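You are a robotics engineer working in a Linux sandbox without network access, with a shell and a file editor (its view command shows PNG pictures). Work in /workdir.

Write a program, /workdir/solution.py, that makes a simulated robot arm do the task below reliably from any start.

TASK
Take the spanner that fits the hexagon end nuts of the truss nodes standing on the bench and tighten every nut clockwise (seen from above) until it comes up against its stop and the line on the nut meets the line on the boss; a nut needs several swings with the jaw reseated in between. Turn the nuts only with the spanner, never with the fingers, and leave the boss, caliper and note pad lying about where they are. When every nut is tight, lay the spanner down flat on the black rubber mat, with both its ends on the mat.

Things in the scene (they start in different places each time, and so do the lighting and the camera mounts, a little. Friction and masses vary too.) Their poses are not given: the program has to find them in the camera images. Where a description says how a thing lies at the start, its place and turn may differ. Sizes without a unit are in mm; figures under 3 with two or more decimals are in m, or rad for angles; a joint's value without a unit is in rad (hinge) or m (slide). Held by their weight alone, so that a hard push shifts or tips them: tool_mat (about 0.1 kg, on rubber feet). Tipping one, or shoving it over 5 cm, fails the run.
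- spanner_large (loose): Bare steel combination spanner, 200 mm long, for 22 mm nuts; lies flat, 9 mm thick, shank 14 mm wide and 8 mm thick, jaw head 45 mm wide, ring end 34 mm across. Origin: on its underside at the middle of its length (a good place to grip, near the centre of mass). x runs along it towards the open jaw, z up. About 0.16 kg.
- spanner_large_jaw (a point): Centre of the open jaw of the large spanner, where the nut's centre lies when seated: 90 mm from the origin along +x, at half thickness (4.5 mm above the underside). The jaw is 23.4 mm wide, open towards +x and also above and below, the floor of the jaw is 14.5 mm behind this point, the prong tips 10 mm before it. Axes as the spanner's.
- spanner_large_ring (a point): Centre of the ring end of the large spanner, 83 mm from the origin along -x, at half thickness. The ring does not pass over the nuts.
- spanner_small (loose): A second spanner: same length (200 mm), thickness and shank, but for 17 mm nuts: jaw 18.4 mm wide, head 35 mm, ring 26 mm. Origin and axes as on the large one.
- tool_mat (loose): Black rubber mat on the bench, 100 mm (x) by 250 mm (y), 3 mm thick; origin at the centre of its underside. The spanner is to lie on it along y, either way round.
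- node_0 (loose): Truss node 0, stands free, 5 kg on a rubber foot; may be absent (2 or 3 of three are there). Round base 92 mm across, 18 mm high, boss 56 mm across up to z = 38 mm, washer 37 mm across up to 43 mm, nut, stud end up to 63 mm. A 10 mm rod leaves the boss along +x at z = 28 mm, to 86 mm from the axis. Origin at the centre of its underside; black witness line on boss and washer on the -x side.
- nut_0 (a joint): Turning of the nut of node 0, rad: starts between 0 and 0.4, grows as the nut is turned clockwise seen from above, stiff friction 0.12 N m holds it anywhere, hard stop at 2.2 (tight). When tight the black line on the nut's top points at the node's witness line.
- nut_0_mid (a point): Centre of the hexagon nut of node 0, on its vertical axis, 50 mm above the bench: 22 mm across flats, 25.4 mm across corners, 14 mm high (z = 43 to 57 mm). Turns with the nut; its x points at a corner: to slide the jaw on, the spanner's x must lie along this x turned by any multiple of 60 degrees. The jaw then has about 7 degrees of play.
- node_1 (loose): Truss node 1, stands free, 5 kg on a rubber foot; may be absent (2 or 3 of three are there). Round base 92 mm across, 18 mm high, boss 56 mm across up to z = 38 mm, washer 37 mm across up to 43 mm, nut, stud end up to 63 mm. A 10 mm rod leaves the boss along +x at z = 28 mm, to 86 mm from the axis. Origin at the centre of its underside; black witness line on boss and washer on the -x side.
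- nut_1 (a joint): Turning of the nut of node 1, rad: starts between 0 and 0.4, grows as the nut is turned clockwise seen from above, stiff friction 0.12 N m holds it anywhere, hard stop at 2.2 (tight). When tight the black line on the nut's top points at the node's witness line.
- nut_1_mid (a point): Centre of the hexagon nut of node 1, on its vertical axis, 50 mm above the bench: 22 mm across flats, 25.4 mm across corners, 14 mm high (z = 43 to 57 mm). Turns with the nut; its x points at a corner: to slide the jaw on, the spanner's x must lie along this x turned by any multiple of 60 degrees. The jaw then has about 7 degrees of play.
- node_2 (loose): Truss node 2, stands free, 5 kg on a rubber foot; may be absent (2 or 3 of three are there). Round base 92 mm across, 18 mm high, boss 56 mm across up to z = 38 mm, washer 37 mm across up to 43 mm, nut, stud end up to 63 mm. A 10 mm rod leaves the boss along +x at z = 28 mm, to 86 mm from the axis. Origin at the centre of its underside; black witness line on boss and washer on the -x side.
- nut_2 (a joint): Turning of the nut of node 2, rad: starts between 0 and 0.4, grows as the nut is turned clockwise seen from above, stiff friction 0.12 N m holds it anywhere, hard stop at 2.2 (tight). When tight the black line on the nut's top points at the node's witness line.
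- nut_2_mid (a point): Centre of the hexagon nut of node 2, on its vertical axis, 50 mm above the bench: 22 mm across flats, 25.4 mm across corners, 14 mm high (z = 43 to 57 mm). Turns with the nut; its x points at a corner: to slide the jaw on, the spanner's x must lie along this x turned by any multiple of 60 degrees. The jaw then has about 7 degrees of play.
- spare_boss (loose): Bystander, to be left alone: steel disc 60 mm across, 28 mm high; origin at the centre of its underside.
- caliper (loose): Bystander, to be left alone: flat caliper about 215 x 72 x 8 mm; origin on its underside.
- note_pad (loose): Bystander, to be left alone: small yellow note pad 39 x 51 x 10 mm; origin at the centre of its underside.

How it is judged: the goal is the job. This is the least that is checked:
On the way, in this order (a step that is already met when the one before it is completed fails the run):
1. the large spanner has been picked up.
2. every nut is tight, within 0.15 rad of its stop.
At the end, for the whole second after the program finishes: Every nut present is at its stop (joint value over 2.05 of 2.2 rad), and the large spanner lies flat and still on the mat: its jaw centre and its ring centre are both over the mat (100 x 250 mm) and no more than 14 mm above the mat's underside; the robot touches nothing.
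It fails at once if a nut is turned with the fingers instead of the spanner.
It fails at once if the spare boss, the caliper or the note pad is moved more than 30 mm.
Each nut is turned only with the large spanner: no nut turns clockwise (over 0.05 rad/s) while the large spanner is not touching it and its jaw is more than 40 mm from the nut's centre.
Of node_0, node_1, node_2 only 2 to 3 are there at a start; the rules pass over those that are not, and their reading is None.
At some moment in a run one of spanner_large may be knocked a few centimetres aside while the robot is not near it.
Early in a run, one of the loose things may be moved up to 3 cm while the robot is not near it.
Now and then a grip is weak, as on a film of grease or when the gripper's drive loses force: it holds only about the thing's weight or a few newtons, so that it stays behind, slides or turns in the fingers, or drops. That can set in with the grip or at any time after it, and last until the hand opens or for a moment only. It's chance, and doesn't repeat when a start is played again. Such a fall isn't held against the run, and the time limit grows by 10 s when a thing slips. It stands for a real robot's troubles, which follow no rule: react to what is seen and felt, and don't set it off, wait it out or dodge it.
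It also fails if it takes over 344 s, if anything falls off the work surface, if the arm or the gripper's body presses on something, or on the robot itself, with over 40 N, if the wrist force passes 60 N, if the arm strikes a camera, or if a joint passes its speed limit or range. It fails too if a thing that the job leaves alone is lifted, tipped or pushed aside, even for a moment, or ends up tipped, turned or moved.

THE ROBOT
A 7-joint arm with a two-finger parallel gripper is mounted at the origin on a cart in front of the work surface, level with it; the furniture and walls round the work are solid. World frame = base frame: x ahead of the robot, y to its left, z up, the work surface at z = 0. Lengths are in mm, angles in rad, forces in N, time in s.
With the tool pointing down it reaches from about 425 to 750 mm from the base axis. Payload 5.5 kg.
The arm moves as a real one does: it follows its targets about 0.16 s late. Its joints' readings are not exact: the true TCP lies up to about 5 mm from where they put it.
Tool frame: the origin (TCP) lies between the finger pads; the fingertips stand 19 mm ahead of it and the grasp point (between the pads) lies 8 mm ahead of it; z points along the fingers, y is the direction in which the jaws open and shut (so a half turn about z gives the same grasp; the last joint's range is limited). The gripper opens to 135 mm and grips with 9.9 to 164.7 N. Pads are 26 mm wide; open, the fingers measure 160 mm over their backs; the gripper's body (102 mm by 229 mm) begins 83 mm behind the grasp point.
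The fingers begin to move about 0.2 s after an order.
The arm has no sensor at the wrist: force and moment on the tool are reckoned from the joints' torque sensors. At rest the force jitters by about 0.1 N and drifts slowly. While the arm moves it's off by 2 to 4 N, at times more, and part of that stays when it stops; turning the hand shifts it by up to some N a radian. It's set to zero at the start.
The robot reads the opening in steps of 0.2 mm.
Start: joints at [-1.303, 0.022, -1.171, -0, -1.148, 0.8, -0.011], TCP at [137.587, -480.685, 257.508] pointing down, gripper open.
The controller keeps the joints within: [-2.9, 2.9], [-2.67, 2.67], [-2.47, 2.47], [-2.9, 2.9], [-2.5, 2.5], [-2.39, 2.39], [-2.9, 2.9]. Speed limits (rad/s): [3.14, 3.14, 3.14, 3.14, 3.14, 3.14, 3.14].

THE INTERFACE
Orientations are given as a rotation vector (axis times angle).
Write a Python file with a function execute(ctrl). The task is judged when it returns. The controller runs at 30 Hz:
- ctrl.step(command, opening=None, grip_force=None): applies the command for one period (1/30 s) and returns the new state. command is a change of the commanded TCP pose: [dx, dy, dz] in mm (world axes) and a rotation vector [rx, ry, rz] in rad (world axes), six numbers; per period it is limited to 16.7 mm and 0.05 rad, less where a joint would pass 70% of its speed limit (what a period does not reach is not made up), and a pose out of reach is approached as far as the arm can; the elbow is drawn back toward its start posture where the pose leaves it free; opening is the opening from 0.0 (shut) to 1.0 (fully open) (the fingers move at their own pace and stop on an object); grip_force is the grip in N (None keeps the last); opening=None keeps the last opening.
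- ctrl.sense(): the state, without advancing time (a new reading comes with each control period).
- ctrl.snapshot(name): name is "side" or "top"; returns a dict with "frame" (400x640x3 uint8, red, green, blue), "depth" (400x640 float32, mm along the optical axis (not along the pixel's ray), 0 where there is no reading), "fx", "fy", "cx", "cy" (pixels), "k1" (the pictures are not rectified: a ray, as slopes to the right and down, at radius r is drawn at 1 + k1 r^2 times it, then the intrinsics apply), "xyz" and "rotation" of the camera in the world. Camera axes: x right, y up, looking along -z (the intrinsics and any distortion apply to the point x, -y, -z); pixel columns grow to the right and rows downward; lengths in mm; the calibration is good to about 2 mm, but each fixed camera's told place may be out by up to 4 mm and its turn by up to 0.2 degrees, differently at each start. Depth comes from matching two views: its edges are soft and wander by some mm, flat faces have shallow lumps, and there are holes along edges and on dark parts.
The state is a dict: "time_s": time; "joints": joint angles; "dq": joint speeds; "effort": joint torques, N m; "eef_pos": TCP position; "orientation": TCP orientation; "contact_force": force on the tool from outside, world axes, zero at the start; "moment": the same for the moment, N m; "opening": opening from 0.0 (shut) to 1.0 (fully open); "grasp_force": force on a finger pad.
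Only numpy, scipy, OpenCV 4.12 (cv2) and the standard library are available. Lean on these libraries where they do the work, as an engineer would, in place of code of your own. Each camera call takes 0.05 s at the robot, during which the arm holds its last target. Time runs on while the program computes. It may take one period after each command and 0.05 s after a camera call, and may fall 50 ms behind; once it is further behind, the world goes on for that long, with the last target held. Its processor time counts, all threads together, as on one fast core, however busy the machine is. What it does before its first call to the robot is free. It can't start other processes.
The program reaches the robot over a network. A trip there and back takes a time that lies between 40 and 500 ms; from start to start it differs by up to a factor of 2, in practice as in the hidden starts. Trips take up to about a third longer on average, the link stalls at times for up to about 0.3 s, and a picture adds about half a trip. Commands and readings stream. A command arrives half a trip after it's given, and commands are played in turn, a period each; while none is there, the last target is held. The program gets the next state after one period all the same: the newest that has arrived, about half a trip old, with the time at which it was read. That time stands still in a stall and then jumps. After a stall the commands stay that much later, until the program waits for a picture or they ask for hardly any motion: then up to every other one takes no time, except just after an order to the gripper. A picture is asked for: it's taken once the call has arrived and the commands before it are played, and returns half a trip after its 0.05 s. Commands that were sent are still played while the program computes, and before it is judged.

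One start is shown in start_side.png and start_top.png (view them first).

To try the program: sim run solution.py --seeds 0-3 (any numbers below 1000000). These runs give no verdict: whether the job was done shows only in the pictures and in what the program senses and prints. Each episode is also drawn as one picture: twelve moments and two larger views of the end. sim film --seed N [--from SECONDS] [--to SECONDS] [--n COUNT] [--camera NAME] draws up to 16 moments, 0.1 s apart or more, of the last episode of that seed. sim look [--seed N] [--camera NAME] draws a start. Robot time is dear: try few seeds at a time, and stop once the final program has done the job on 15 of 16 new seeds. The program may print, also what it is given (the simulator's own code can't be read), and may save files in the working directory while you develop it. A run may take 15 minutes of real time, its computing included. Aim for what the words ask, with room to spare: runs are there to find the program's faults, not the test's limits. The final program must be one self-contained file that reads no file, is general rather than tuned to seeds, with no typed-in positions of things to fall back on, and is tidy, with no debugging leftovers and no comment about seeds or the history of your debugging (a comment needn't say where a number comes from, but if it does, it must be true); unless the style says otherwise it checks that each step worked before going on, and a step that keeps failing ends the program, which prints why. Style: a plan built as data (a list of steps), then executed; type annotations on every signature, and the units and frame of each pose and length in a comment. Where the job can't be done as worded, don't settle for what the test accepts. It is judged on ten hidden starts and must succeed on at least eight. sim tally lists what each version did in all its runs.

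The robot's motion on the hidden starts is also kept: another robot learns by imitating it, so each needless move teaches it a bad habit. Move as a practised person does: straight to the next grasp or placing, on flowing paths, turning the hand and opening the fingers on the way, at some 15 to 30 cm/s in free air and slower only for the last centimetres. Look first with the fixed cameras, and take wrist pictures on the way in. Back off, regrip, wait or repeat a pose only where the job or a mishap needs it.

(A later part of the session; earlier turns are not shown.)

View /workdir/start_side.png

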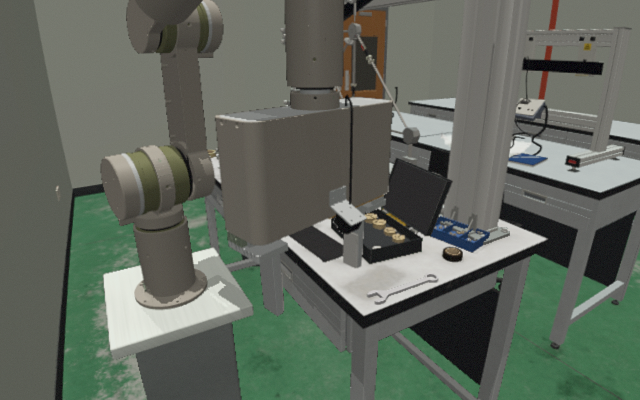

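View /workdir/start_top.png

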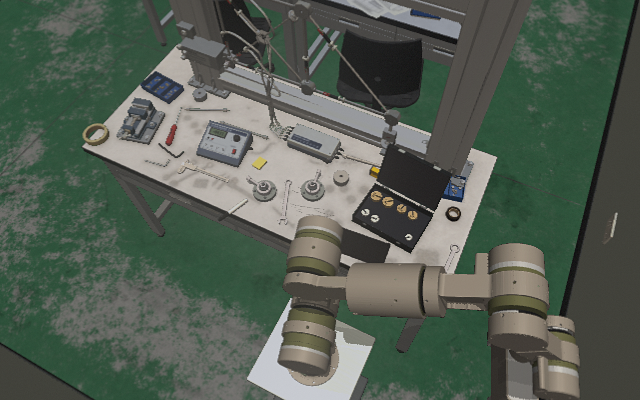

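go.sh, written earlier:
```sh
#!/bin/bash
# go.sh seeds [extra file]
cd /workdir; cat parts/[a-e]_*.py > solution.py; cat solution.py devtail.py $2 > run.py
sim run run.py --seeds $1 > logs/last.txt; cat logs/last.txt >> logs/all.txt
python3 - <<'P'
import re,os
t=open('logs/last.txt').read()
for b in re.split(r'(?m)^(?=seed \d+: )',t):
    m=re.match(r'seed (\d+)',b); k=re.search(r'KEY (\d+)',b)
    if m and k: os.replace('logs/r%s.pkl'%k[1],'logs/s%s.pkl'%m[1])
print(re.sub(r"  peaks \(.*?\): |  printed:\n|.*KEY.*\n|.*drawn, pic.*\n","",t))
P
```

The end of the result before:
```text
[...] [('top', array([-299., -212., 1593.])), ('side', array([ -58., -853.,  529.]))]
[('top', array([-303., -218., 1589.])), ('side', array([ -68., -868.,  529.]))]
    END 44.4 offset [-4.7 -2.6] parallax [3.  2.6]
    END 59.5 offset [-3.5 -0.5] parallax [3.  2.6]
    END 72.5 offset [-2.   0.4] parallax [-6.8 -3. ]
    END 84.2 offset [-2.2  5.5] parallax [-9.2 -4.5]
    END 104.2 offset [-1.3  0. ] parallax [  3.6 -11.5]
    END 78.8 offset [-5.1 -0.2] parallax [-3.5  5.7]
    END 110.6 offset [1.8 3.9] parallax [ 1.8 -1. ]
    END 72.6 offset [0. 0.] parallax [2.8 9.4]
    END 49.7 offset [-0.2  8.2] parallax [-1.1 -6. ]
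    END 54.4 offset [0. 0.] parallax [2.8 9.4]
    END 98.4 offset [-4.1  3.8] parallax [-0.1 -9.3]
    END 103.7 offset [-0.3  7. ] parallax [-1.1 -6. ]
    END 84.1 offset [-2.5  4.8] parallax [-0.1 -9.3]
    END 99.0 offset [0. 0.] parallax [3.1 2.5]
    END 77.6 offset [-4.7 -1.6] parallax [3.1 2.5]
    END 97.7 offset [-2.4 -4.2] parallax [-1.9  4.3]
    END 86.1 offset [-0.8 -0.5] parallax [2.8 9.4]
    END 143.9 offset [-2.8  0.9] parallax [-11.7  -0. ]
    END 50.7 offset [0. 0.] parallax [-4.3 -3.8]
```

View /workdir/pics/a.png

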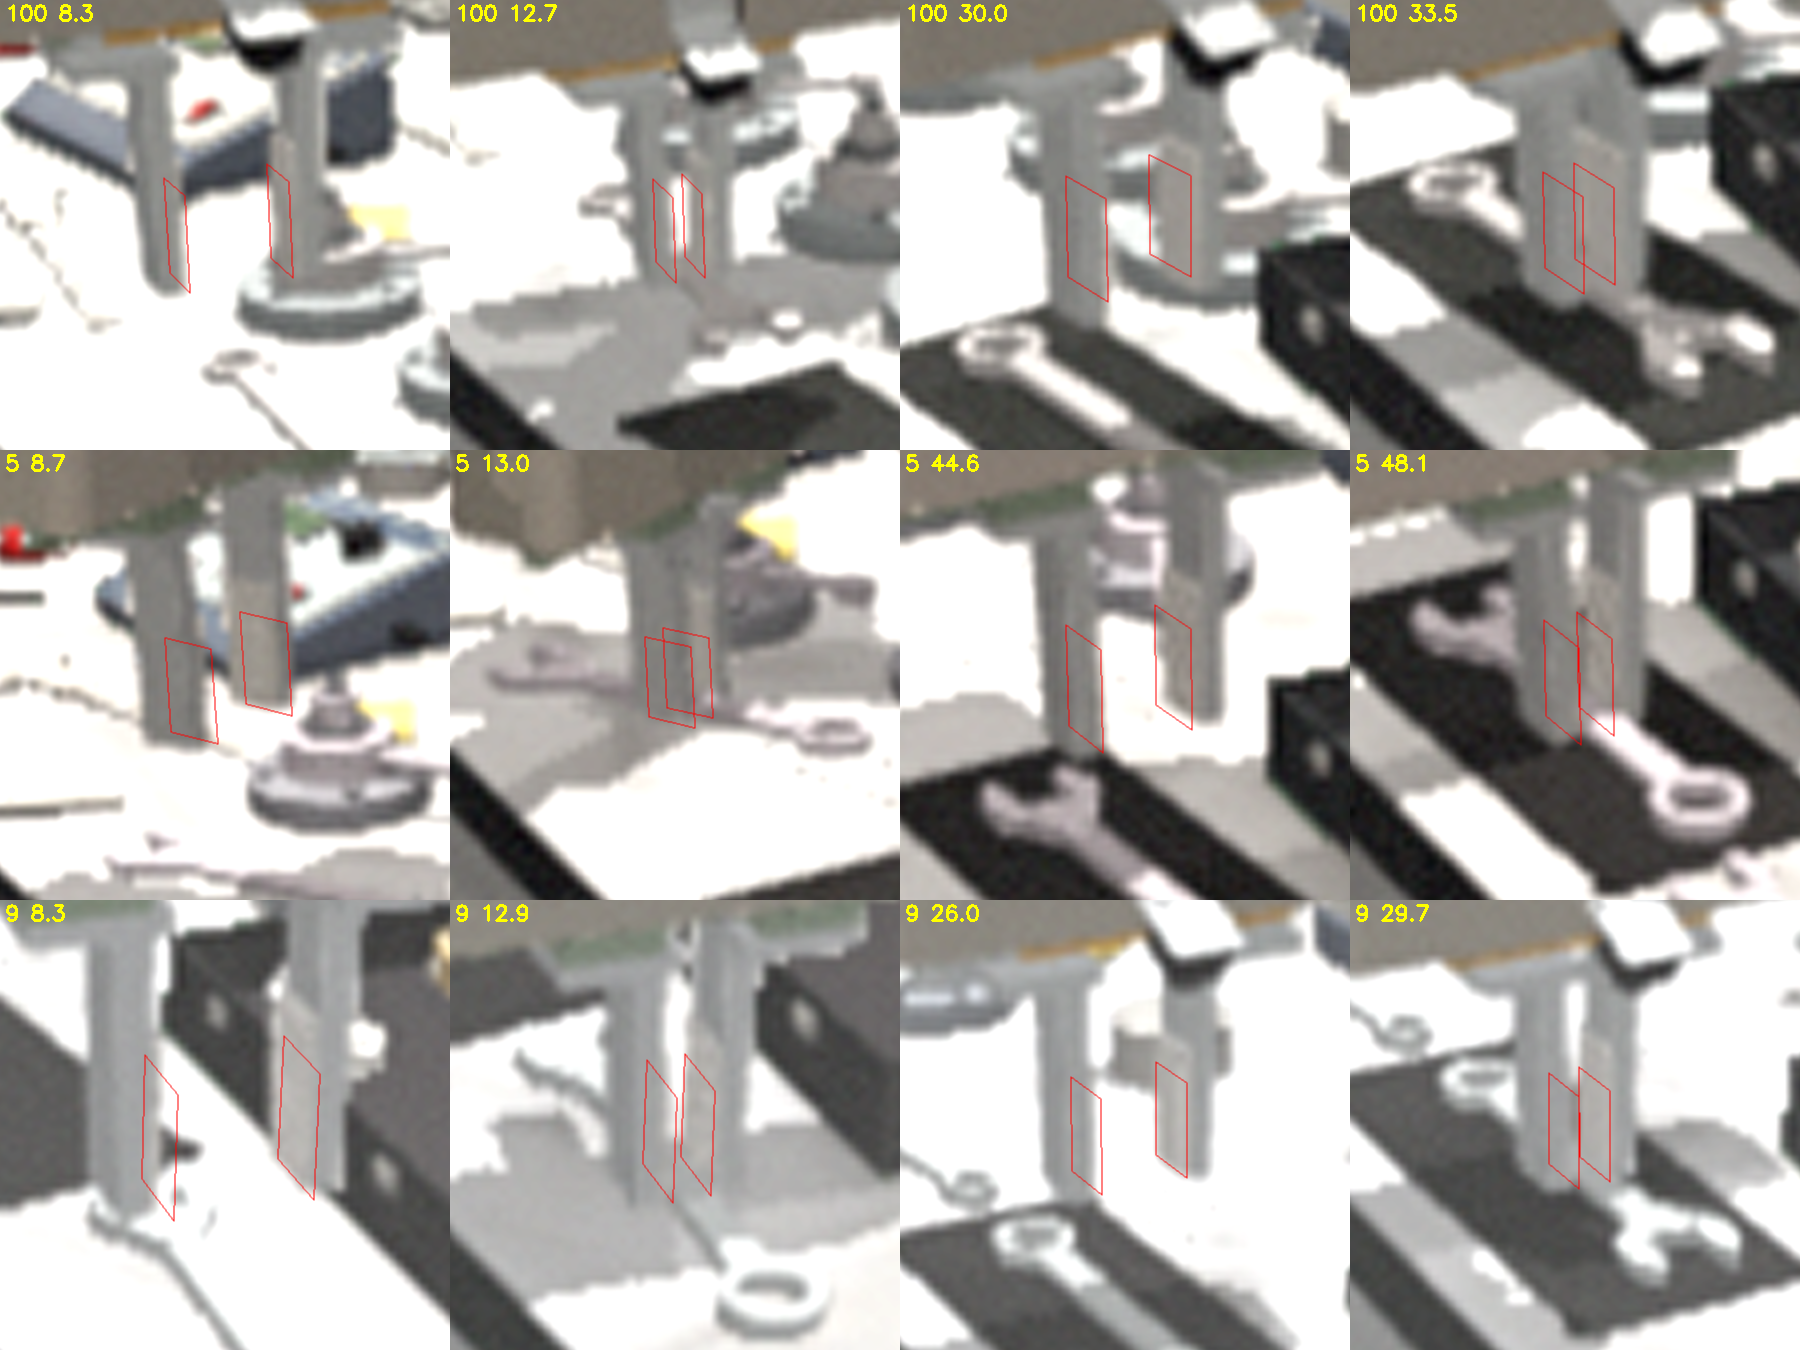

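```bash
cd /workdir && python3 -c "
import cv2,numpy as np
im=cv2.imread('pics/film_79_100.png')
a=cv2.resize(im[880:1000,830:970],None,fx=6,fy=6,interpolation=cv2.INTER_CUBIC);b=cv2.resize(im[900:1020,280:420],None,fx=6,fy=6,interpolation=cv2.INTER_CUBIC)
cv2.imwrite('pics/a.png',np.clip(np.hstack([a,b])*1.4,0,255).astype(np.uint8))"; cat x_more.py
```

View /workdir/pics/a.png

```text
_ld=Job.lay_down
def lay_down(self):
    self.tries=0
    if not self.arm.holding: self.pick_up()
    v=self.go_to_lookout()
    for n in self.nodes:
        s=plan_swings(self.terrain,n.pose,NUT_STOP,self.arm.heading) ; h=s[0].start
        self.arm.glide(self.carry(self.place_jaw(n.felt,h,35),h,PITCH))
        c,rest=self.seat(n.felt,h); self.swing(c,Swing(h,h-1.45),rest)
        self.arm.glide([Leg(self.place_jaw(n.felt,h-1.45,32),h-1.45,60.,PITCH)])
    self.arm.glide([Leg(self.arm.tcp+(0,0,60),self.arm.heading,150.,PITCH)])
    self.go_to_lookout()
Job.lay_down=lay_down; POST=False
```

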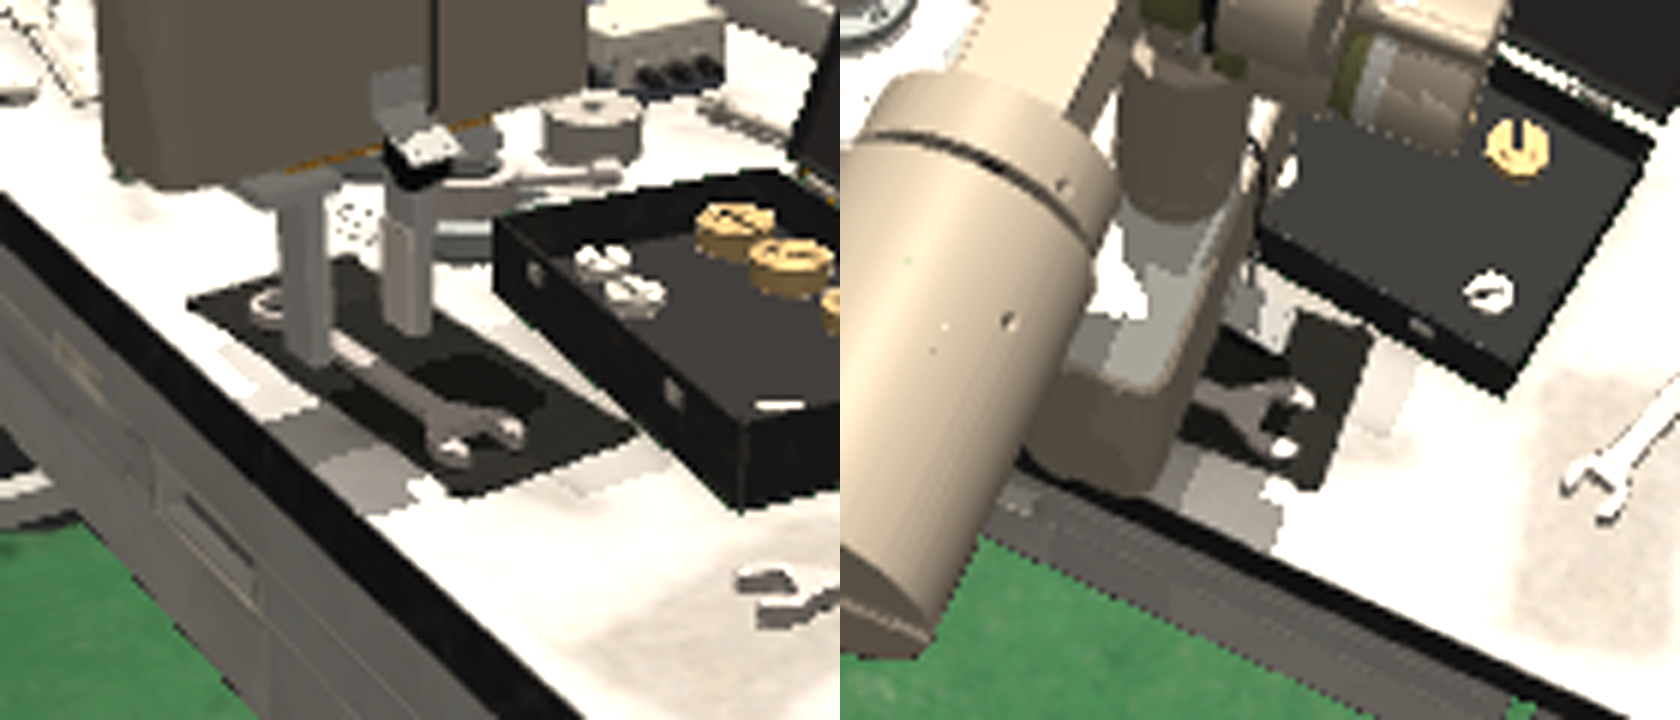

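```bash
cd /workdir && cat > t13.py <<'P'
import pickle,glob,sys
exec(''.join(open(f).read() for f in sorted(glob.glob('parts/[a-e]_*.py'))))
out=[]
for seed in sys.argv[1:]:
  log,pics,nodes=pickle.load(open('logs/s%s.pkl'%seed,'rb'))
  P=[View(p[3]) for p in pics[:2]]; j=Job(type('A',(),{})()); j.go_to_lookout=lambda:P[:2]; j.survey()
  print(seed,'mat',j.mat,'par',j.parallax)
  for name,t,who,shot in pics[2:]:
    if who!='put_on_mat': continue
    st=[l[2] for l in log if l[2]['time_s']<t and abs(l[2]['opening']*135-14)<4 and l[2]['grasp_force']>.3][-1]; r=Arm.decode(st)
    v=View(shot); ch=j.changes(v,SIDE); e=j.as_seen(Pose(r.tcp[:2],r.heading,3.),SIDE)
    f=max((fit(v,ch,LARGE,replace(e,heading=e.heading+fl),(50,30),.06,2) for fl in (0,np.pi)),key=lambda p:p.score)
    print('  ',t,r.tcp.round(1),round(r.heading,3),(j.as_seen(f,SIDE,-1).xy-r.tcp[:2]).round(1),round(f.heading-r.heading,3),round(f.score,2))
    im=cv2.resize(v.shot['frame'][...,::-1].copy(),None,fx=6,fy=6,interpolation=cv2.INTER_CUBIC)
    px=v.pixels(np.insert(f.xy+turned(LARGE[0].outlines[0],f.heading),2,12,-1)); cv2.polylines(im,[np.round((px+.5)*6-.5).astype(np.int32)],True,(0,0,255),1)
    c=(px.mean(0)*6).astype(int); out.append(cv2.getRectSubPix(im,(550,400),tuple(map(float,c))))
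out=(out+[0*out[0]]*9)[:9]
cv2.imwrite('pics/a.png',np.vstack([np.hstack(out[i:i+3]) for i in (0,3,6)]))
P
OMP_NUM_THREADS=1 python3 t13.py 100 5 9
```

View /workdir/pics/a.png

```text
100 mat Pose(xy=array([421.45836117,  37.65220142]), heading=np.float64(1.6467369561673728), z=0.0, slope=0.0, score=np.float64(-6.025856018066406)) par [-4.31623722 -3.78769399]
   29.9917 [422.2  39.6  22.1] -1.496 [-0.5  3.5] -0.005 0.43
   50.9333 [422.2  39.6  22.1] -1.496 [-0.1  0.5] -0.006 0.44
5 mat Pose(xy=array([417.95751019,  34.56490388]), heading=np.float64(1.5707963267948966), z=0.0, slope=0.0, score=np.float64(-8.5)) par [2.80452692 9.42744749]
   44.625 [418.3  34.4  24.5] 1.571 [  1.9 -10. ] -0.003 0.55
   86.5167 [417.3  33.7  22.1] -1.571 [ 1.8 -3.6] -0.006 0.53
9 mat Pose(xy=array([418.44877356, 114.76600039]), heading=np.float64(1.5707963267948966), z=0.0, slope=0.0, score=np.float64(-8.5)) par [-11.72504283  -0.02909162]
   26.0333 [418.6 113.6  23.9] -1.571 [ 5.5 -1. ] 0.009 0.63
   60.925 [418.5 129.8  24.5] -1.571 [  5.8 -14.9] 0.002 0.63
   104.5583 [409.2  93.1  26. ] -1.571 [ 5.9 13.4] 0.002 0.71
   144.175 [409.5 125.3  22. ] 1.587 [  6.3 -15.4] 0.001 0.68
```

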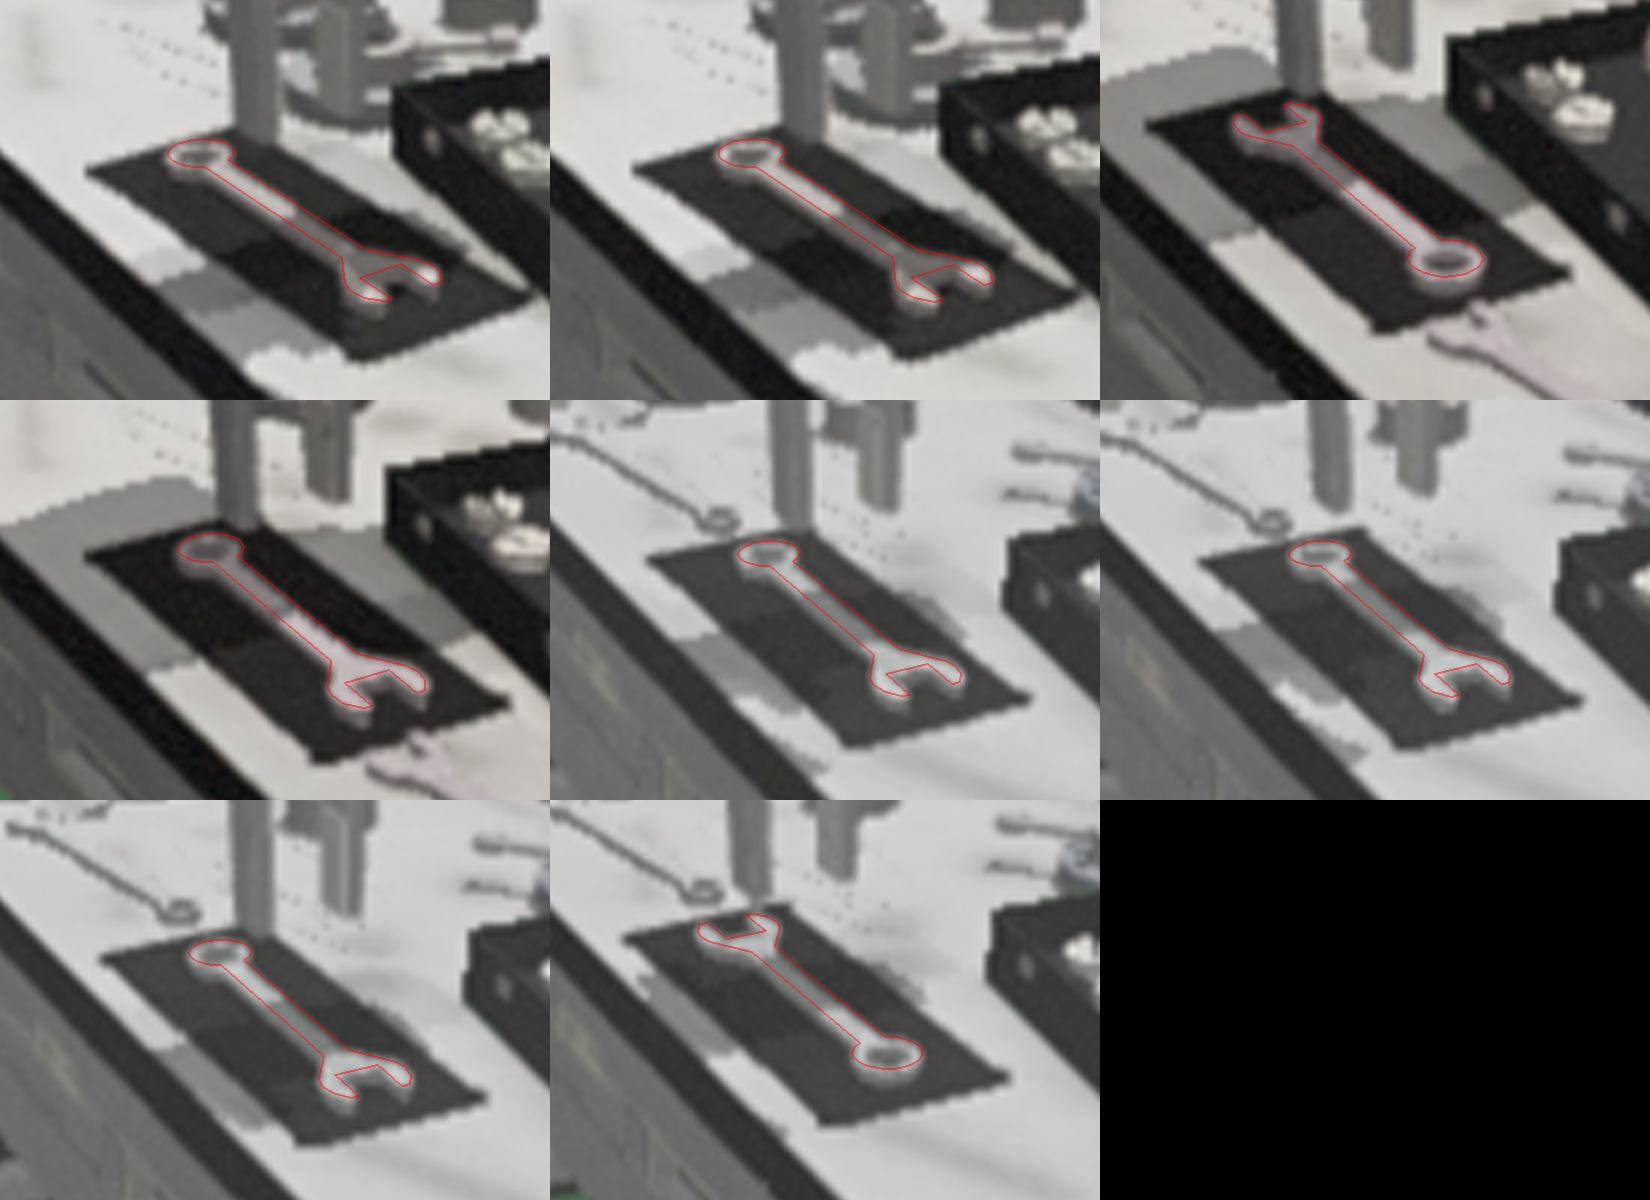

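```bash
cd /workdir && ls logs drops; cat > t14.py <<'P'
import pickle,glob,sys
exec(''.join(open(f).read() for f in sorted(glob.glob('parts/[a-e]_*.py'))))
from itertools import groupby
out=[]
for f in sorted(glob.glob('logs/s*.pkl')):
  log,pics,nodes=pickle.load(open(f,'rb')); res=[]
  for k,g in groupby(log,lambda l:l[3]):
    g=list(g)
    if k!='swing' or len(g)<30: continue
    R=[Arm.decode(l[2]) for l in g]; h=np.array([r.heading for r in R]); T=np.array([r.tcp[:2] for r in R])
    d=np.cumsum((np.diff(T,axis=0)*unit((h[1:]+h[:-1])/2).T).sum(1)); res.append('%.1f/%.1f'%(d.min(),d.max()))
  print(f,' '.join(res))
  for name,t,who,shot in pics[2:]:
    if name=='side' and who=='close_in':
        v=View(shot); st=min((l[2] for l in log),key=lambda s:abs(s['time_s']-t-.4)); R=Rotation.from_rotvec(st['orientation'])
        p=R.inv().apply(v.points[shot['depth']>0]-st['eef_pos']); p=p[(np.abs(p[:,:2])<160).all(1)&(p[:,2]<-85)&(p[:,2]>-150)]
        im=np.full((400,400,3),255,np.uint8); cv2.rectangle(im,(200-61,200-137),(200+61,200+137),(0,0,255))
        for q in p: cv2.circle(im,(int(200+1.2*q[0]),int(200+1.2*q[1])),0,(0,0,0))
        e=R.inv().apply(v.eye-st['eef_pos']); e=e/np.linalg.norm(e); cv2.line(im,(200,200),(int(200+40*e[0]),int(200+40*e[1])),(255,0,0))
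        cv2.putText(im,f[5:-4],(5,20),0,.7,(0,0,0),2); out.append(im); break
out=(out+[0*out[0]]*12)[:12]
cv2.imwrite('pics/a.png',np.vstack([np.hstack(out[i:i+4]) for i in (0,4,8)]))
P
OMP_NUM_THREADS=1 python3 t14.py
```

View /workdir/pics/a.png

```text
drops:
a3.pkl
a5.pkl
a6.pkl
a7.pkl
a8.pkl
b3.pkl
b5.pkl
b6.pkl
b8.pkl
c10.pkl
c5.pkl
c6.pkl
c9.pkl
mat6.pkl

logs:
all.txt
e1.pkl
e2.pkl
e3.pkl
e3free.pkl
e4.pkl
g2.txt
g3.txt
last.txt
mat6.pkl
s0.pkl
s1.pkl
s10.pkl
s100.pkl
s2.pkl
s3.pkl
s4.pkl
s5.pkl
s6.pkl
s7.pkl
s8.pkl
s9.pkl
logs/s0.pkl -1.2/0.2 -1.7/0.1 -0.6/0.0 -0.9/0.0 -4.1/0.0 -1.3/0.2
logs/s1.pkl -1.3/0.0 -1.3/0.0 -1.5/0.0 -1.3/0.0 -1.5/0.0 -2.2/0.1 -4.3/0.0 -2.4/0.3 -4.4/0.0
logs/s10.pkl -1.1/0.1 -2.2/0.1 -1.7/0.0 -2.6/0.1 -3.3/0.0 -3.9/0.1
logs/s100.pkl -17.0/0.0 -16.0/0.1
logs/s2.pkl -1.5/0.0 -2.1/0.1 -1.8/0.1 -2.1/0.0 -2.6/0.0 -3.6/0.0
logs/s3.pkl -1.0/0.2 -0.7/0.1 -3.4/0.6 -0.8/0.1 -2.2/0.0 -0.6/0.1 -1.4/0.0
logs/s4.pkl -3.5/0.0 -3.8/0.1 -2.6/0.1 -4.9/0.1
logs/s5.pkl -0.9/0.1 -2.9/0.1 -1.7/0.2 -2.1/0.0
logs/s6.pkl -2.0/0.1 -2.4/0.0 -2.7/0.0 -3.6/0.0
logs/s7.pkl -1.8/0.0 -2.4/0.1 -1.4/0.0 -2.4/0.0 -1.3/0.0 -1.3/0.1
logs/s8.pkl -3.9/0.1 -3.5/0.0 -3.5/0.0 -5.3/0.1 -3.3/0.1
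logs/s9.pkl -5.3/0.2 -1.9/0.1 -1.9/0.0 -1.8/0.0
```

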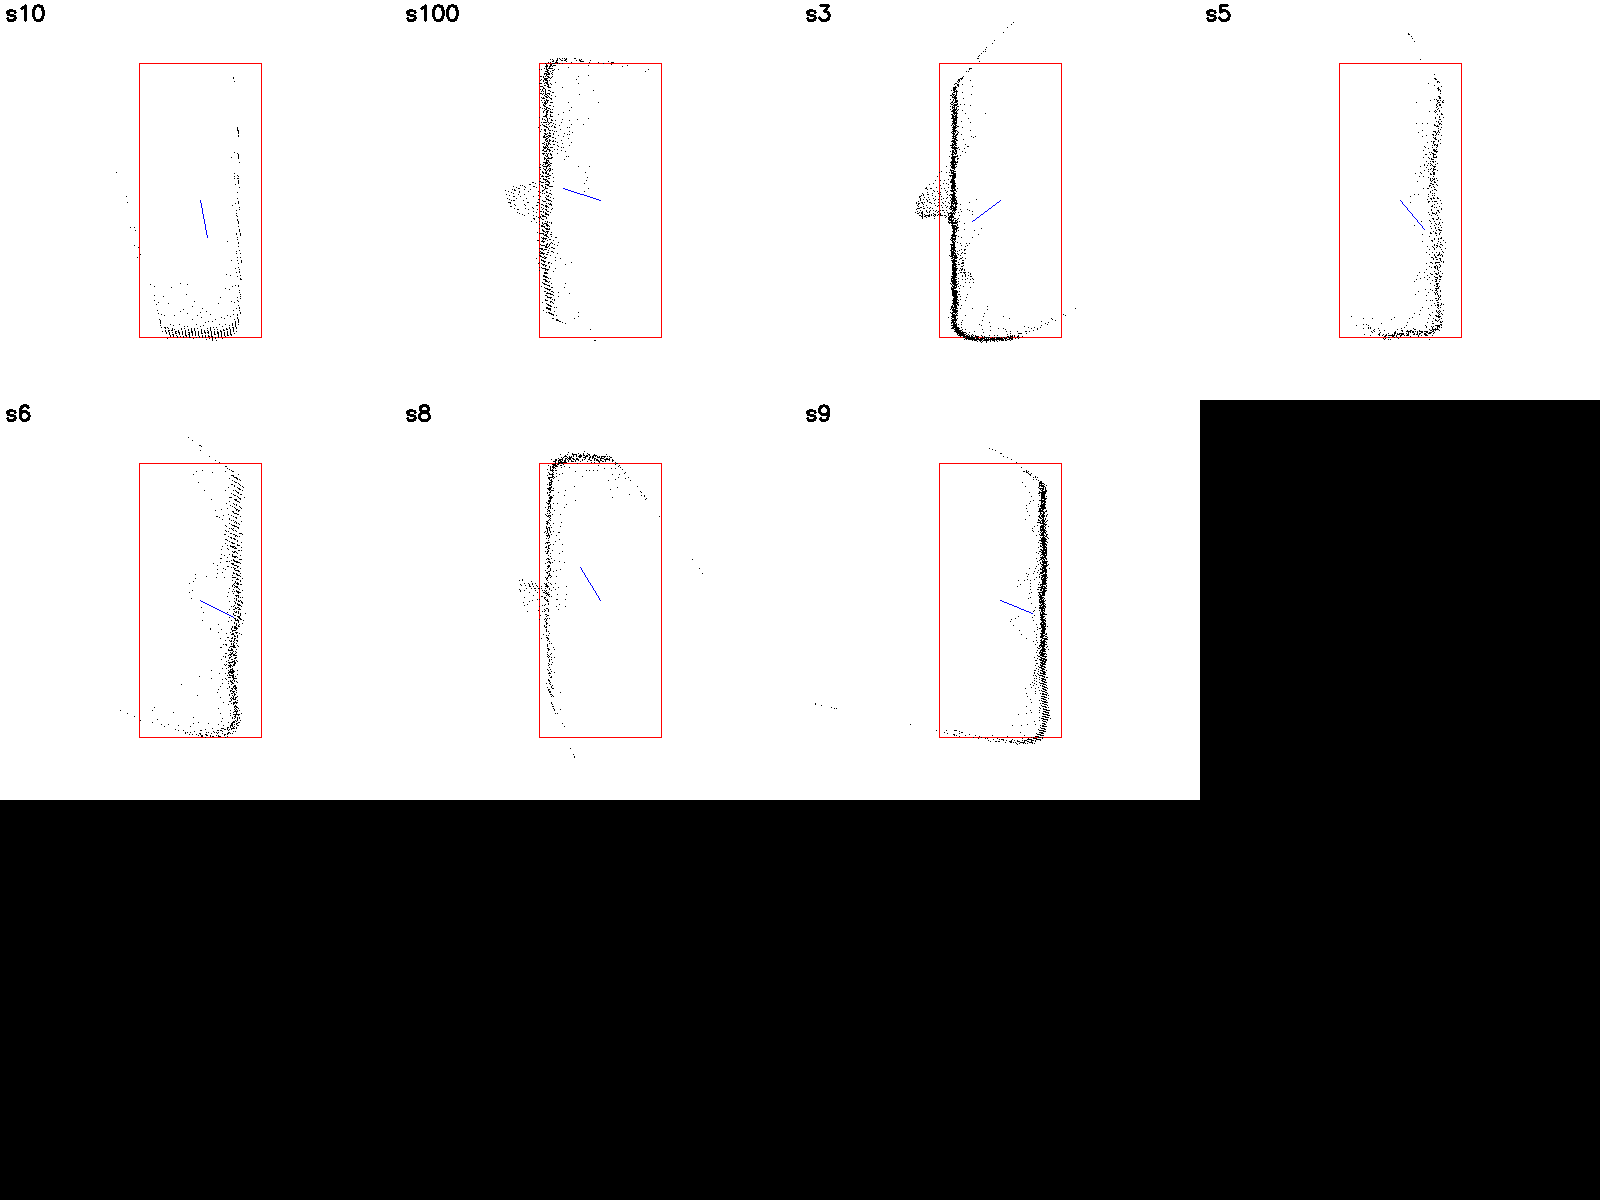

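```bash
cd /workdir && cat > t15.py <<'P'
import pickle,glob,sys
exec(''.join(open(f).read() for f in sorted(glob.glob('parts/[a-e]_*.py'))))
from itertools import groupby
HALF=np.array([35.,114.5])
for f in sorted(glob.glob('logs/s*.pkl')):
  log,pics,nodes=pickle.load(open(f,'rb')); res=[]
  P=[View(p[3]) for p in pics[:2]]; j=Job(type('A',(),{})()); j.go_to_lookout=lambda:P[:2]; j.survey()
  for k,g in groupby(log,lambda l:l[3]):
    g=list(g)
    if k!='swing' or len(g)<60: continue
    R=[Arm.decode(l[2]) for l in g]; h=np.array([r.heading for r in R]); T=np.array([r.tcp[:2] for r in R])
    a,l=unit(h).T,unit(h+np.pi/2).T; o=np.ones(len(h))
    s=np.linalg.lstsq(np.vstack([np.c_[l,0*o],.5*np.c_[a,-o]]),np.r_[(T*l).sum(1),.5*(T*a).sum(1)])[0]
    res.append(min((s[:2]-n.pose.xy for n in j.nodes),key=np.linalg.norm))
  print(f,'touch',np.mean(res,0).round(1),'sd',np.std(res,0).round(1),'par',j.parallax.round(1))
  n=0
  for name,t,who,shot in pics[2:]:
    if name=='side' and who!='go_to_lookout' and n<4:
        v=View(shot); st=min((l[2] for l in log),key=lambda s:abs(s['time_s']-t-.4)); r=Arm.decode(st)
        if r.tcp[2]>60 and who!='close_in': continue
        n+=1
        p=v.points[shot['depth']>0]-r.tcp; p=turned(p[(p[:,2]>90)&(p[:,2]<150),:2],-r.heading); sg=np.sign(turned(v.eye[:2]-r.tcp[:2],-r.heading))
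        d=p-sg*HALF
        A=d[(np.abs(np.abs(p[:,1])-62)<33)&(np.abs(d[:,0])<22),0]; dx=np.median(A) if len(A) else 0
        B=d[(np.abs(p[:,0]-dx)<20)&(np.abs(d[:,1])<22),1]; dy=np.median(B) if len(B) else 0
        e=-turned([dx,dy],r.heading)+.55*j.parallax
        print('    ',who,e.round(1),'n',len(A),len(B),'resid local',(turned(np.mean(res,0)-e,-r.heading)*sg).round(1),sg)
P
OMP_NUM_THREADS=1 python3 t15.py
```

```text
logs/s0.pkl touch [-2.6  5.2] sd [0.8 0.8] par [-9.2 -4.4]
logs/s1.pkl touch [-0.9  1. ] sd [0.7 1.4] par [  3.5 -11.6]
logs/s10.pkl touch [-2.7 -4. ] sd [0.9 0.8] par [-1.9  4.3]
     close_in [-0.9 -2.5] n 94 264 resid local [-0.7  2.2] [-1.  1.]
     tighten [-1.  -3.7] n 59 203 resid local [-1.3  1.2] [-1.  1.]
     tighten [-4.4 -1.8] n 754 62 resid local [ 2.1 -1.8] [-1.  1.]
logs/s100.pkl touch [-8.6 -3.6] sd [0.9 0.5] par [-4.3 -3.8]
     close_in [-0.4  6.8] n 781 32 resid local [11.2  7. ] [ 1. -1.]
     tighten [-2.2  6.6] n 596 25 resid local [10.9  5.3] [ 1. -1.]
     tighten [1.5 4.8] n 737 106 resid local [ 7.7 10.7] [ 1. -1.]
logs/s2.pkl touch [-6.  -1.5] sd [0.6 1.6] par [-3.6  5.9]
logs/s3.pkl touch [-0.6  8. ] sd [0.3 0.6] par [-1.1 -6. ]
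     close_in [ 1.8 -1.6] n 1395 278 resid local [ 0.5 -9.9] [1. 1.]
     tighten [-0.3  0.2] n 920 175 resid local [-1.3 -7.7] [1. 1.]
     tighten [-3.3  1.1] n 767 55 resid local [-7.2 -2.2] [-1.  1.]
logs/s4.pkl touch [3.3 5. ] sd [0.6 1.3] par [ 1.8 -1. ]
logs/s5.pkl touch [-1.5 -0.6] sd [0.6 0.9] par [2.8 9.4]
     close_in [ 0.9 -0.2] n 458 139 resid local [-0.8  2.3] [-1.  1.]
     tighten [-0.9  0.9] n 334 109 resid local [1.  1.2] [-1.  1.]
     tighten [1.4 1.6] n 801 75 resid local [2.3 2.9] [-1.  1.]
logs/s6.pkl touch [-4.2 -0.8] sd [0.3 1.4] par [3.1 2.5]
     close_in [-1.1 -5.8] n 648 50 resid local [-5.3  2.5] [-1.  1.]
     tighten [-7.6 -5.2] n 473 60 resid local [-4.  -3.8] [-1.  1.]
     tighten [-2.7 -1.8] n 674 76 resid local [-1.   1.5] [-1.  1.]
logs/s7.pkl touch [-1.9 -0.4] sd [0.4 0.9] par [-6.6 -2.7]
logs/s8.pkl touch [-1.5  5.1] sd [0.5 0.9] par [-0.1 -9.3]
     close_in [-1.4  2.6] n 354 206 resid local [-2.  -1.4] [ 1. -1.]
     tighten [-2.7 -0.9] n 256 161 resid local [-4.1 -4.5] [ 1. -1.]
     tighten [-2.1  1. ] n 739 94 resid local [-4.1 -0.9] [-1.  1.]
logs/s9.pkl touch [-2.2  0.5] sd [1.1 1.4] par [-11.7  -0. ]
     close_in [-3.6  0.7] n 1503 71 resid local [-0.1 -1.4] [-1.  1.]
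     tighten [-5.3  1.5] n 1027 68 resid local [ 0.4 -3.2] [-1.  1.]
     tighten [-7.1  1.9] n 664 64 resid local [ 1.4 -4.9] [ 1. -1.]
     tighten [-5.9  1.8] n 634 63 resid local [ 1.3 -3.7] [ 1. -1.]
```

```bash
cd /workdir && cat > /tmp/e4.py <<'P'
from ed import sub
sub('c_plan.py',
'def plan_grasp(terrain: Terrain, spanner: Pose, preferred: float) -> tuple[float, float]:\n    """Where to grip (mm from the middle towards the jaw) and how wide to open (mm), so that the fingers have room."""',
'def plan_grasp(terrain: Terrain, spanner: Pose, preferred: float, widest: float) -> tuple[float, float]:\n    """Where to grip (mm from the middle towards the jaw) and how wide to open (mm), so that the fingers have room."""',
'(42 - width) / 12','(widest - width) / 12','(42.0, 32.0)), key=cost','(widest, 42.0, 32.0)), key=cost')
sub('e_job.py',
'''@dataclass(eq=False)
class Node:''','''def endwise_travel(trace: list[Reading]) -> float:
    """How far (mm) the hand has moved along the spanner over some readings; none while it turns about a point on it."""
    return float(sum((b.tcp - a.tcp)[:2] @ unit((a.heading + b.heading) / 2) for a, b in zip(trace, trace[1:])))


class OnProng(StepFailed):
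    """The nut is against the tip of a prong instead of in the jaw."""

    def __init__(self, side: int) -> None:
        super().__init__(f"the nut met the {'left' if side > 0 else 'right'} prong")
        self.side = side  # 1 for the left one, -1 for the right one


@dataclass(eq=False)
class Node:''',
'''    tight: bool = False
''','''    disturbed: bool = False  # whether a mishap may have left the nut a flat behind that
    tight: bool = False
''',
'''    on_nut: bool = False  # whether the jaw may be round a nut
''','''    landed: bool = False  # whether a finger has come down on something, so that they must open wider
    on_nut: Node | None = None  # the node whose nut the jaw may be round
''',
'''        self.along, arm.width = plan_grasp(self.terrain, spanner, (0.0, 0.0, -15.0, 15.0)[self.tries % 4])
''','''        preferred = (0.0, 0.0, -15.0, 15.0)[self.tries % 4]
        self.along, arm.width = plan_grasp(self.terrain, spanner, preferred, 56.0 if self.landed else 42.0)
''',
'''                raise StepFailed("a finger landed''','''                self.landed = not self.landed
                raise StepFailed("a finger landed''',
('    def tighten(self','    def seat(self'),
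'''    def round_nut(self, centre: Array, gap: float, start: float, end: float) -> list[Leg]:
        """Legs that take the jaw round a centre (mm, world), a gap (mm) away, between two headings (rad, world)."""
        return [Leg(self.place_jaw(centre, h, gap), h, FREE_SPEED, PITCH) for h in np.linspace(start, end, 10)[1:]]

    def tighten(self, node: Node) -> None:
        """Bring a nut against its stop; one that a mishap may have turned back gets a swing more."""
        while not node.tight:
            self.pick_up()
            if self.misses:
                top, side = self.go_to_lookout()
                self.refresh(side, top)
            else:
                self.refresh(self.arm.look(SIDE))
            self.work(node)

    def work(self, node: Node) -> None:
        """Take the spanner to a nut, swing and reseat until it is turned as far as it goes, and draw the jaw off."""
        arm = self.arm
        swings = plan_swings(self.terrain, node.pose, node.turn, arm.heading)
        if not swings:
            raise StepFailed("there is no room to swing the spanner")
        centre = node.pose.xy + self.offset if node.felt is None else node.felt
        heading = swings[0].start
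        centre = centre + (0.0, 0.0, 8.0, -8.0)[self.misses % 4] * unit(heading + np.pi / 2)
        legs = self.carry(self.place_jaw(centre, heading, FIRST_GAP), heading, PITCH)
        arm.glide([*legs, Leg(self.place_jaw(centre, heading, 27 if self.gauged else 37), heading, 40.0, PITCH)])
        self.spanner = None
        for swing, following in zip(swings, [*swings[1:], None]):
            self.on_nut = node
            centre = node.felt = self.stroke(node, centre, swing)
            node.turn = min(node.turn + swing.start - swing.end - LAG, NUT_STOP)
            self.offset, self.gauged = centre - node.pose.xy, True
            legs = [Leg(self.place_jaw(centre, swing.end, CLEAR_GAP), swing.end, 60.0, PITCH)]
            if following is not None:
                legs += self.round_nut(centre, CLEAR_GAP, swing.end, following.start)
                legs.append(Leg(self.place_jaw(centre, following.start, 22), following.start, 40.0, PITCH))
            elif node.disturbed:
                node.turn, node.disturbed = NUT_STOP - FLAT, False
            else:
                node.tight = True
            arm.glide(legs, ease=0.3)
            self.on_nut = None

    def stroke(self, node: Node, centre: Array, swing: Swing) -> Array:
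        """Seat the jaw on a nut expected at a centre (mm, world) and swing it; returns the centre as traced."""
        arm = self.arm
        for _ in range(3):
            self.misses += 1
            centre, rest = self.seat(centre, swing.start)
            self.misses = 0
            try:
                return self.swing(centre, swing, rest)
            except GripLost:
                node.turn = min(node.turn + max(swing.start - arm.now.heading - LAG - 0.1, 0), NUT_STOP)
                raise
            except OnProng as miss:
                if self.gauged:
                    raise
                print(f"{arm.now.time:.1f} s: {miss}; reseating")
                node.disturbed = True
                back = Leg(self.place_jaw(centre, arm.heading, CLEAR_GAP), arm.heading, 60.0, PITCH)
                # The nut is a jaw's depth further on than was thought; place and lever share the blame.
                centre = centre + turned((PRONG_GAP / 2, 9 * miss.side), swing.start)
                self.lever -= PRONG_GAP / 2
                arm.glide([back, *self.round_nut(centre, CLEAR_GAP + PRONG_GAP, arm.heading, swing.start)], ease=0.3)
        raise StepFailed("the nut kept meeting a prong")

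''',
'''            if reached[0] > SEATED + 16 or abs(reached[1]) > 16:''','''            if reached[0] > SEATED + (16 if self.gauged else 26) or abs(reached[1]) > 16:''',
'''            if still and reached[0] > shallowest:
''','''            between_wiggles = stuck % 2.4 <= PERIOD
            if still and (reached[0] > shallowest or (stuck > 4 and between_wiggles and not self.gauged)):
''',
'''            if still or stuck % 2.4 > PERIOD:''','''            if still or not between_wiggles:''',
'''        centre = centre + unit(swing.start)
''','''        centre = centre + unit(swing.start)
        press = (-9, -3) if self.gauged else (-12, -7)  # N along the spanner
''',
'''            give = (np.clip(0.4 * dead_zone(along, -9, -3), -6, 1.2), ''','''            travel = endwise_travel(arm.readings[first::3])
            if not (-10 if self.gauged else -8) < travel < 4:
                raise OnProng(1 if travel < 0 else -1)
            give = (np.clip(0.4 * dead_zone(along, *press), -6, -0.4 * press[1]), ''',
'''        arm.needed = None
        just_lifted''','''        arm.needed = None
        if self.on_nut is not None and not self.on_nut.tight:
            self.on_nut.disturbed = True
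        just_lifted''',
'                if self.on_nut:\n','                if self.on_nut is not None:\n',
'''        self.on_nut = False
        self.let_go()''','''        self.on_nut = None
        self.let_go()''',
"Move the empty hand out of the cameras' way","Move the hand out of the cameras' way")
sub('c_plan.py','WRIST_RANGE = 2.8',"PRONG_GAP = 20.0  # mm between them when the tip of a prong meets the nut\nWRIST_RANGE = 2.8")
P
PYTHONPATH=. python3 /tmp/e4.py; sed -n '/def go_to_lookout/,/look_with_both/p' parts/e_job.py; ./go.sh 100; python3 nuts.py 100
```

```text
    def go_to_lookout(self) -> tuple[View, View]:
        """Move the hand out of the cameras' way and take pictures."""
        arm = self.arm
        tcp, heading = LOOKOUTS[self.lookout]
        clear = max(arm.tcp[2], self.tcp_z(CARRY_Z + 25))
        arm.glide([Leg(np.r_[arm.tcp[:2], clear], arm.heading, 150.0, arm.pitch),
                   *arm.arc_to(tcp[:2], heading, clear, tcp[2])])
        arm.hold(lambda: np.linalg.norm(arm.now.tcp - tcp) < 25, 1.5)
        return arm.look_with_both()
seed 100: ran (93.77 s, 5.48 s of it while the program computed)
{'wrist_N': 25.83, 'joint_speed': 0.43}
    1.4 s, survey the bench: done
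       7.9-12.5 grasp gz 18.4 al 0 at [454. 289.  18.] h -96
    12.5 s, pick up the large spanner: done
       16.2-19.5 seat h 29 resid [ 0.2 -0.1]
    21.3 s: the nut met the left prong; reseating
       22.7-26.9 seat h 29 resid [-0.3 -0.6]
       26.9-30.4 swing to -38 L 75.4>74.3 dC [-1.5 -1.8]
       32.5-34.7 seat h 31 resid [ 1.  -0.3]
       34.7-37.4 swing to -47 L 74.3>74.5 dC [-0.9 -0.9]
       41.4-44.2 seat h 34 resid [ 1.4 -0.2]
       44.2-47.0 swing to -47 L 74.5>74.6 dC [-0.9 -0.8]
    47.8 s, tighten nut 1 of 3: done
       50.4-52.9 seat h 8 resid [1.  0.1]
       52.9-54.0 swing to -18 L 74.6>72.8 dC [-2.5 -0.2]
       56.0-58.4 seat h 52 resid [ 1.1 -0.2]
       58.4-60.9 swing to -18 L 72.8>74.1 dC [0.5 0.2]
       62.9-65.2 seat h 52 resid [ 0.9 -0.3]
       65.2-67.3 swing to -7 L 74.1>74.2 dC [-0.3 -0.7]
    68.2 s, tighten nut 2 of 3: done
       70.5-73.0 seat h 29 resid [-0.1 -0.5]
       73.0-75.5 swing to -41 L 74.2>74.4 dC [-0.7 -0.3]
       77.6-80.2 seat h 29 resid [ 0.9 -0.4]
       80.2-82.8 swing to -46 L 74.4>74.5 dC [-1.  -0.2]
    83.6 s, tighten nut 3 of 3: done
    89.0 s, lay the spanner on the mat: done
    END 89.0 offset [3.5 9.3] parallax [-4.3 -3.8]
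1 run
```

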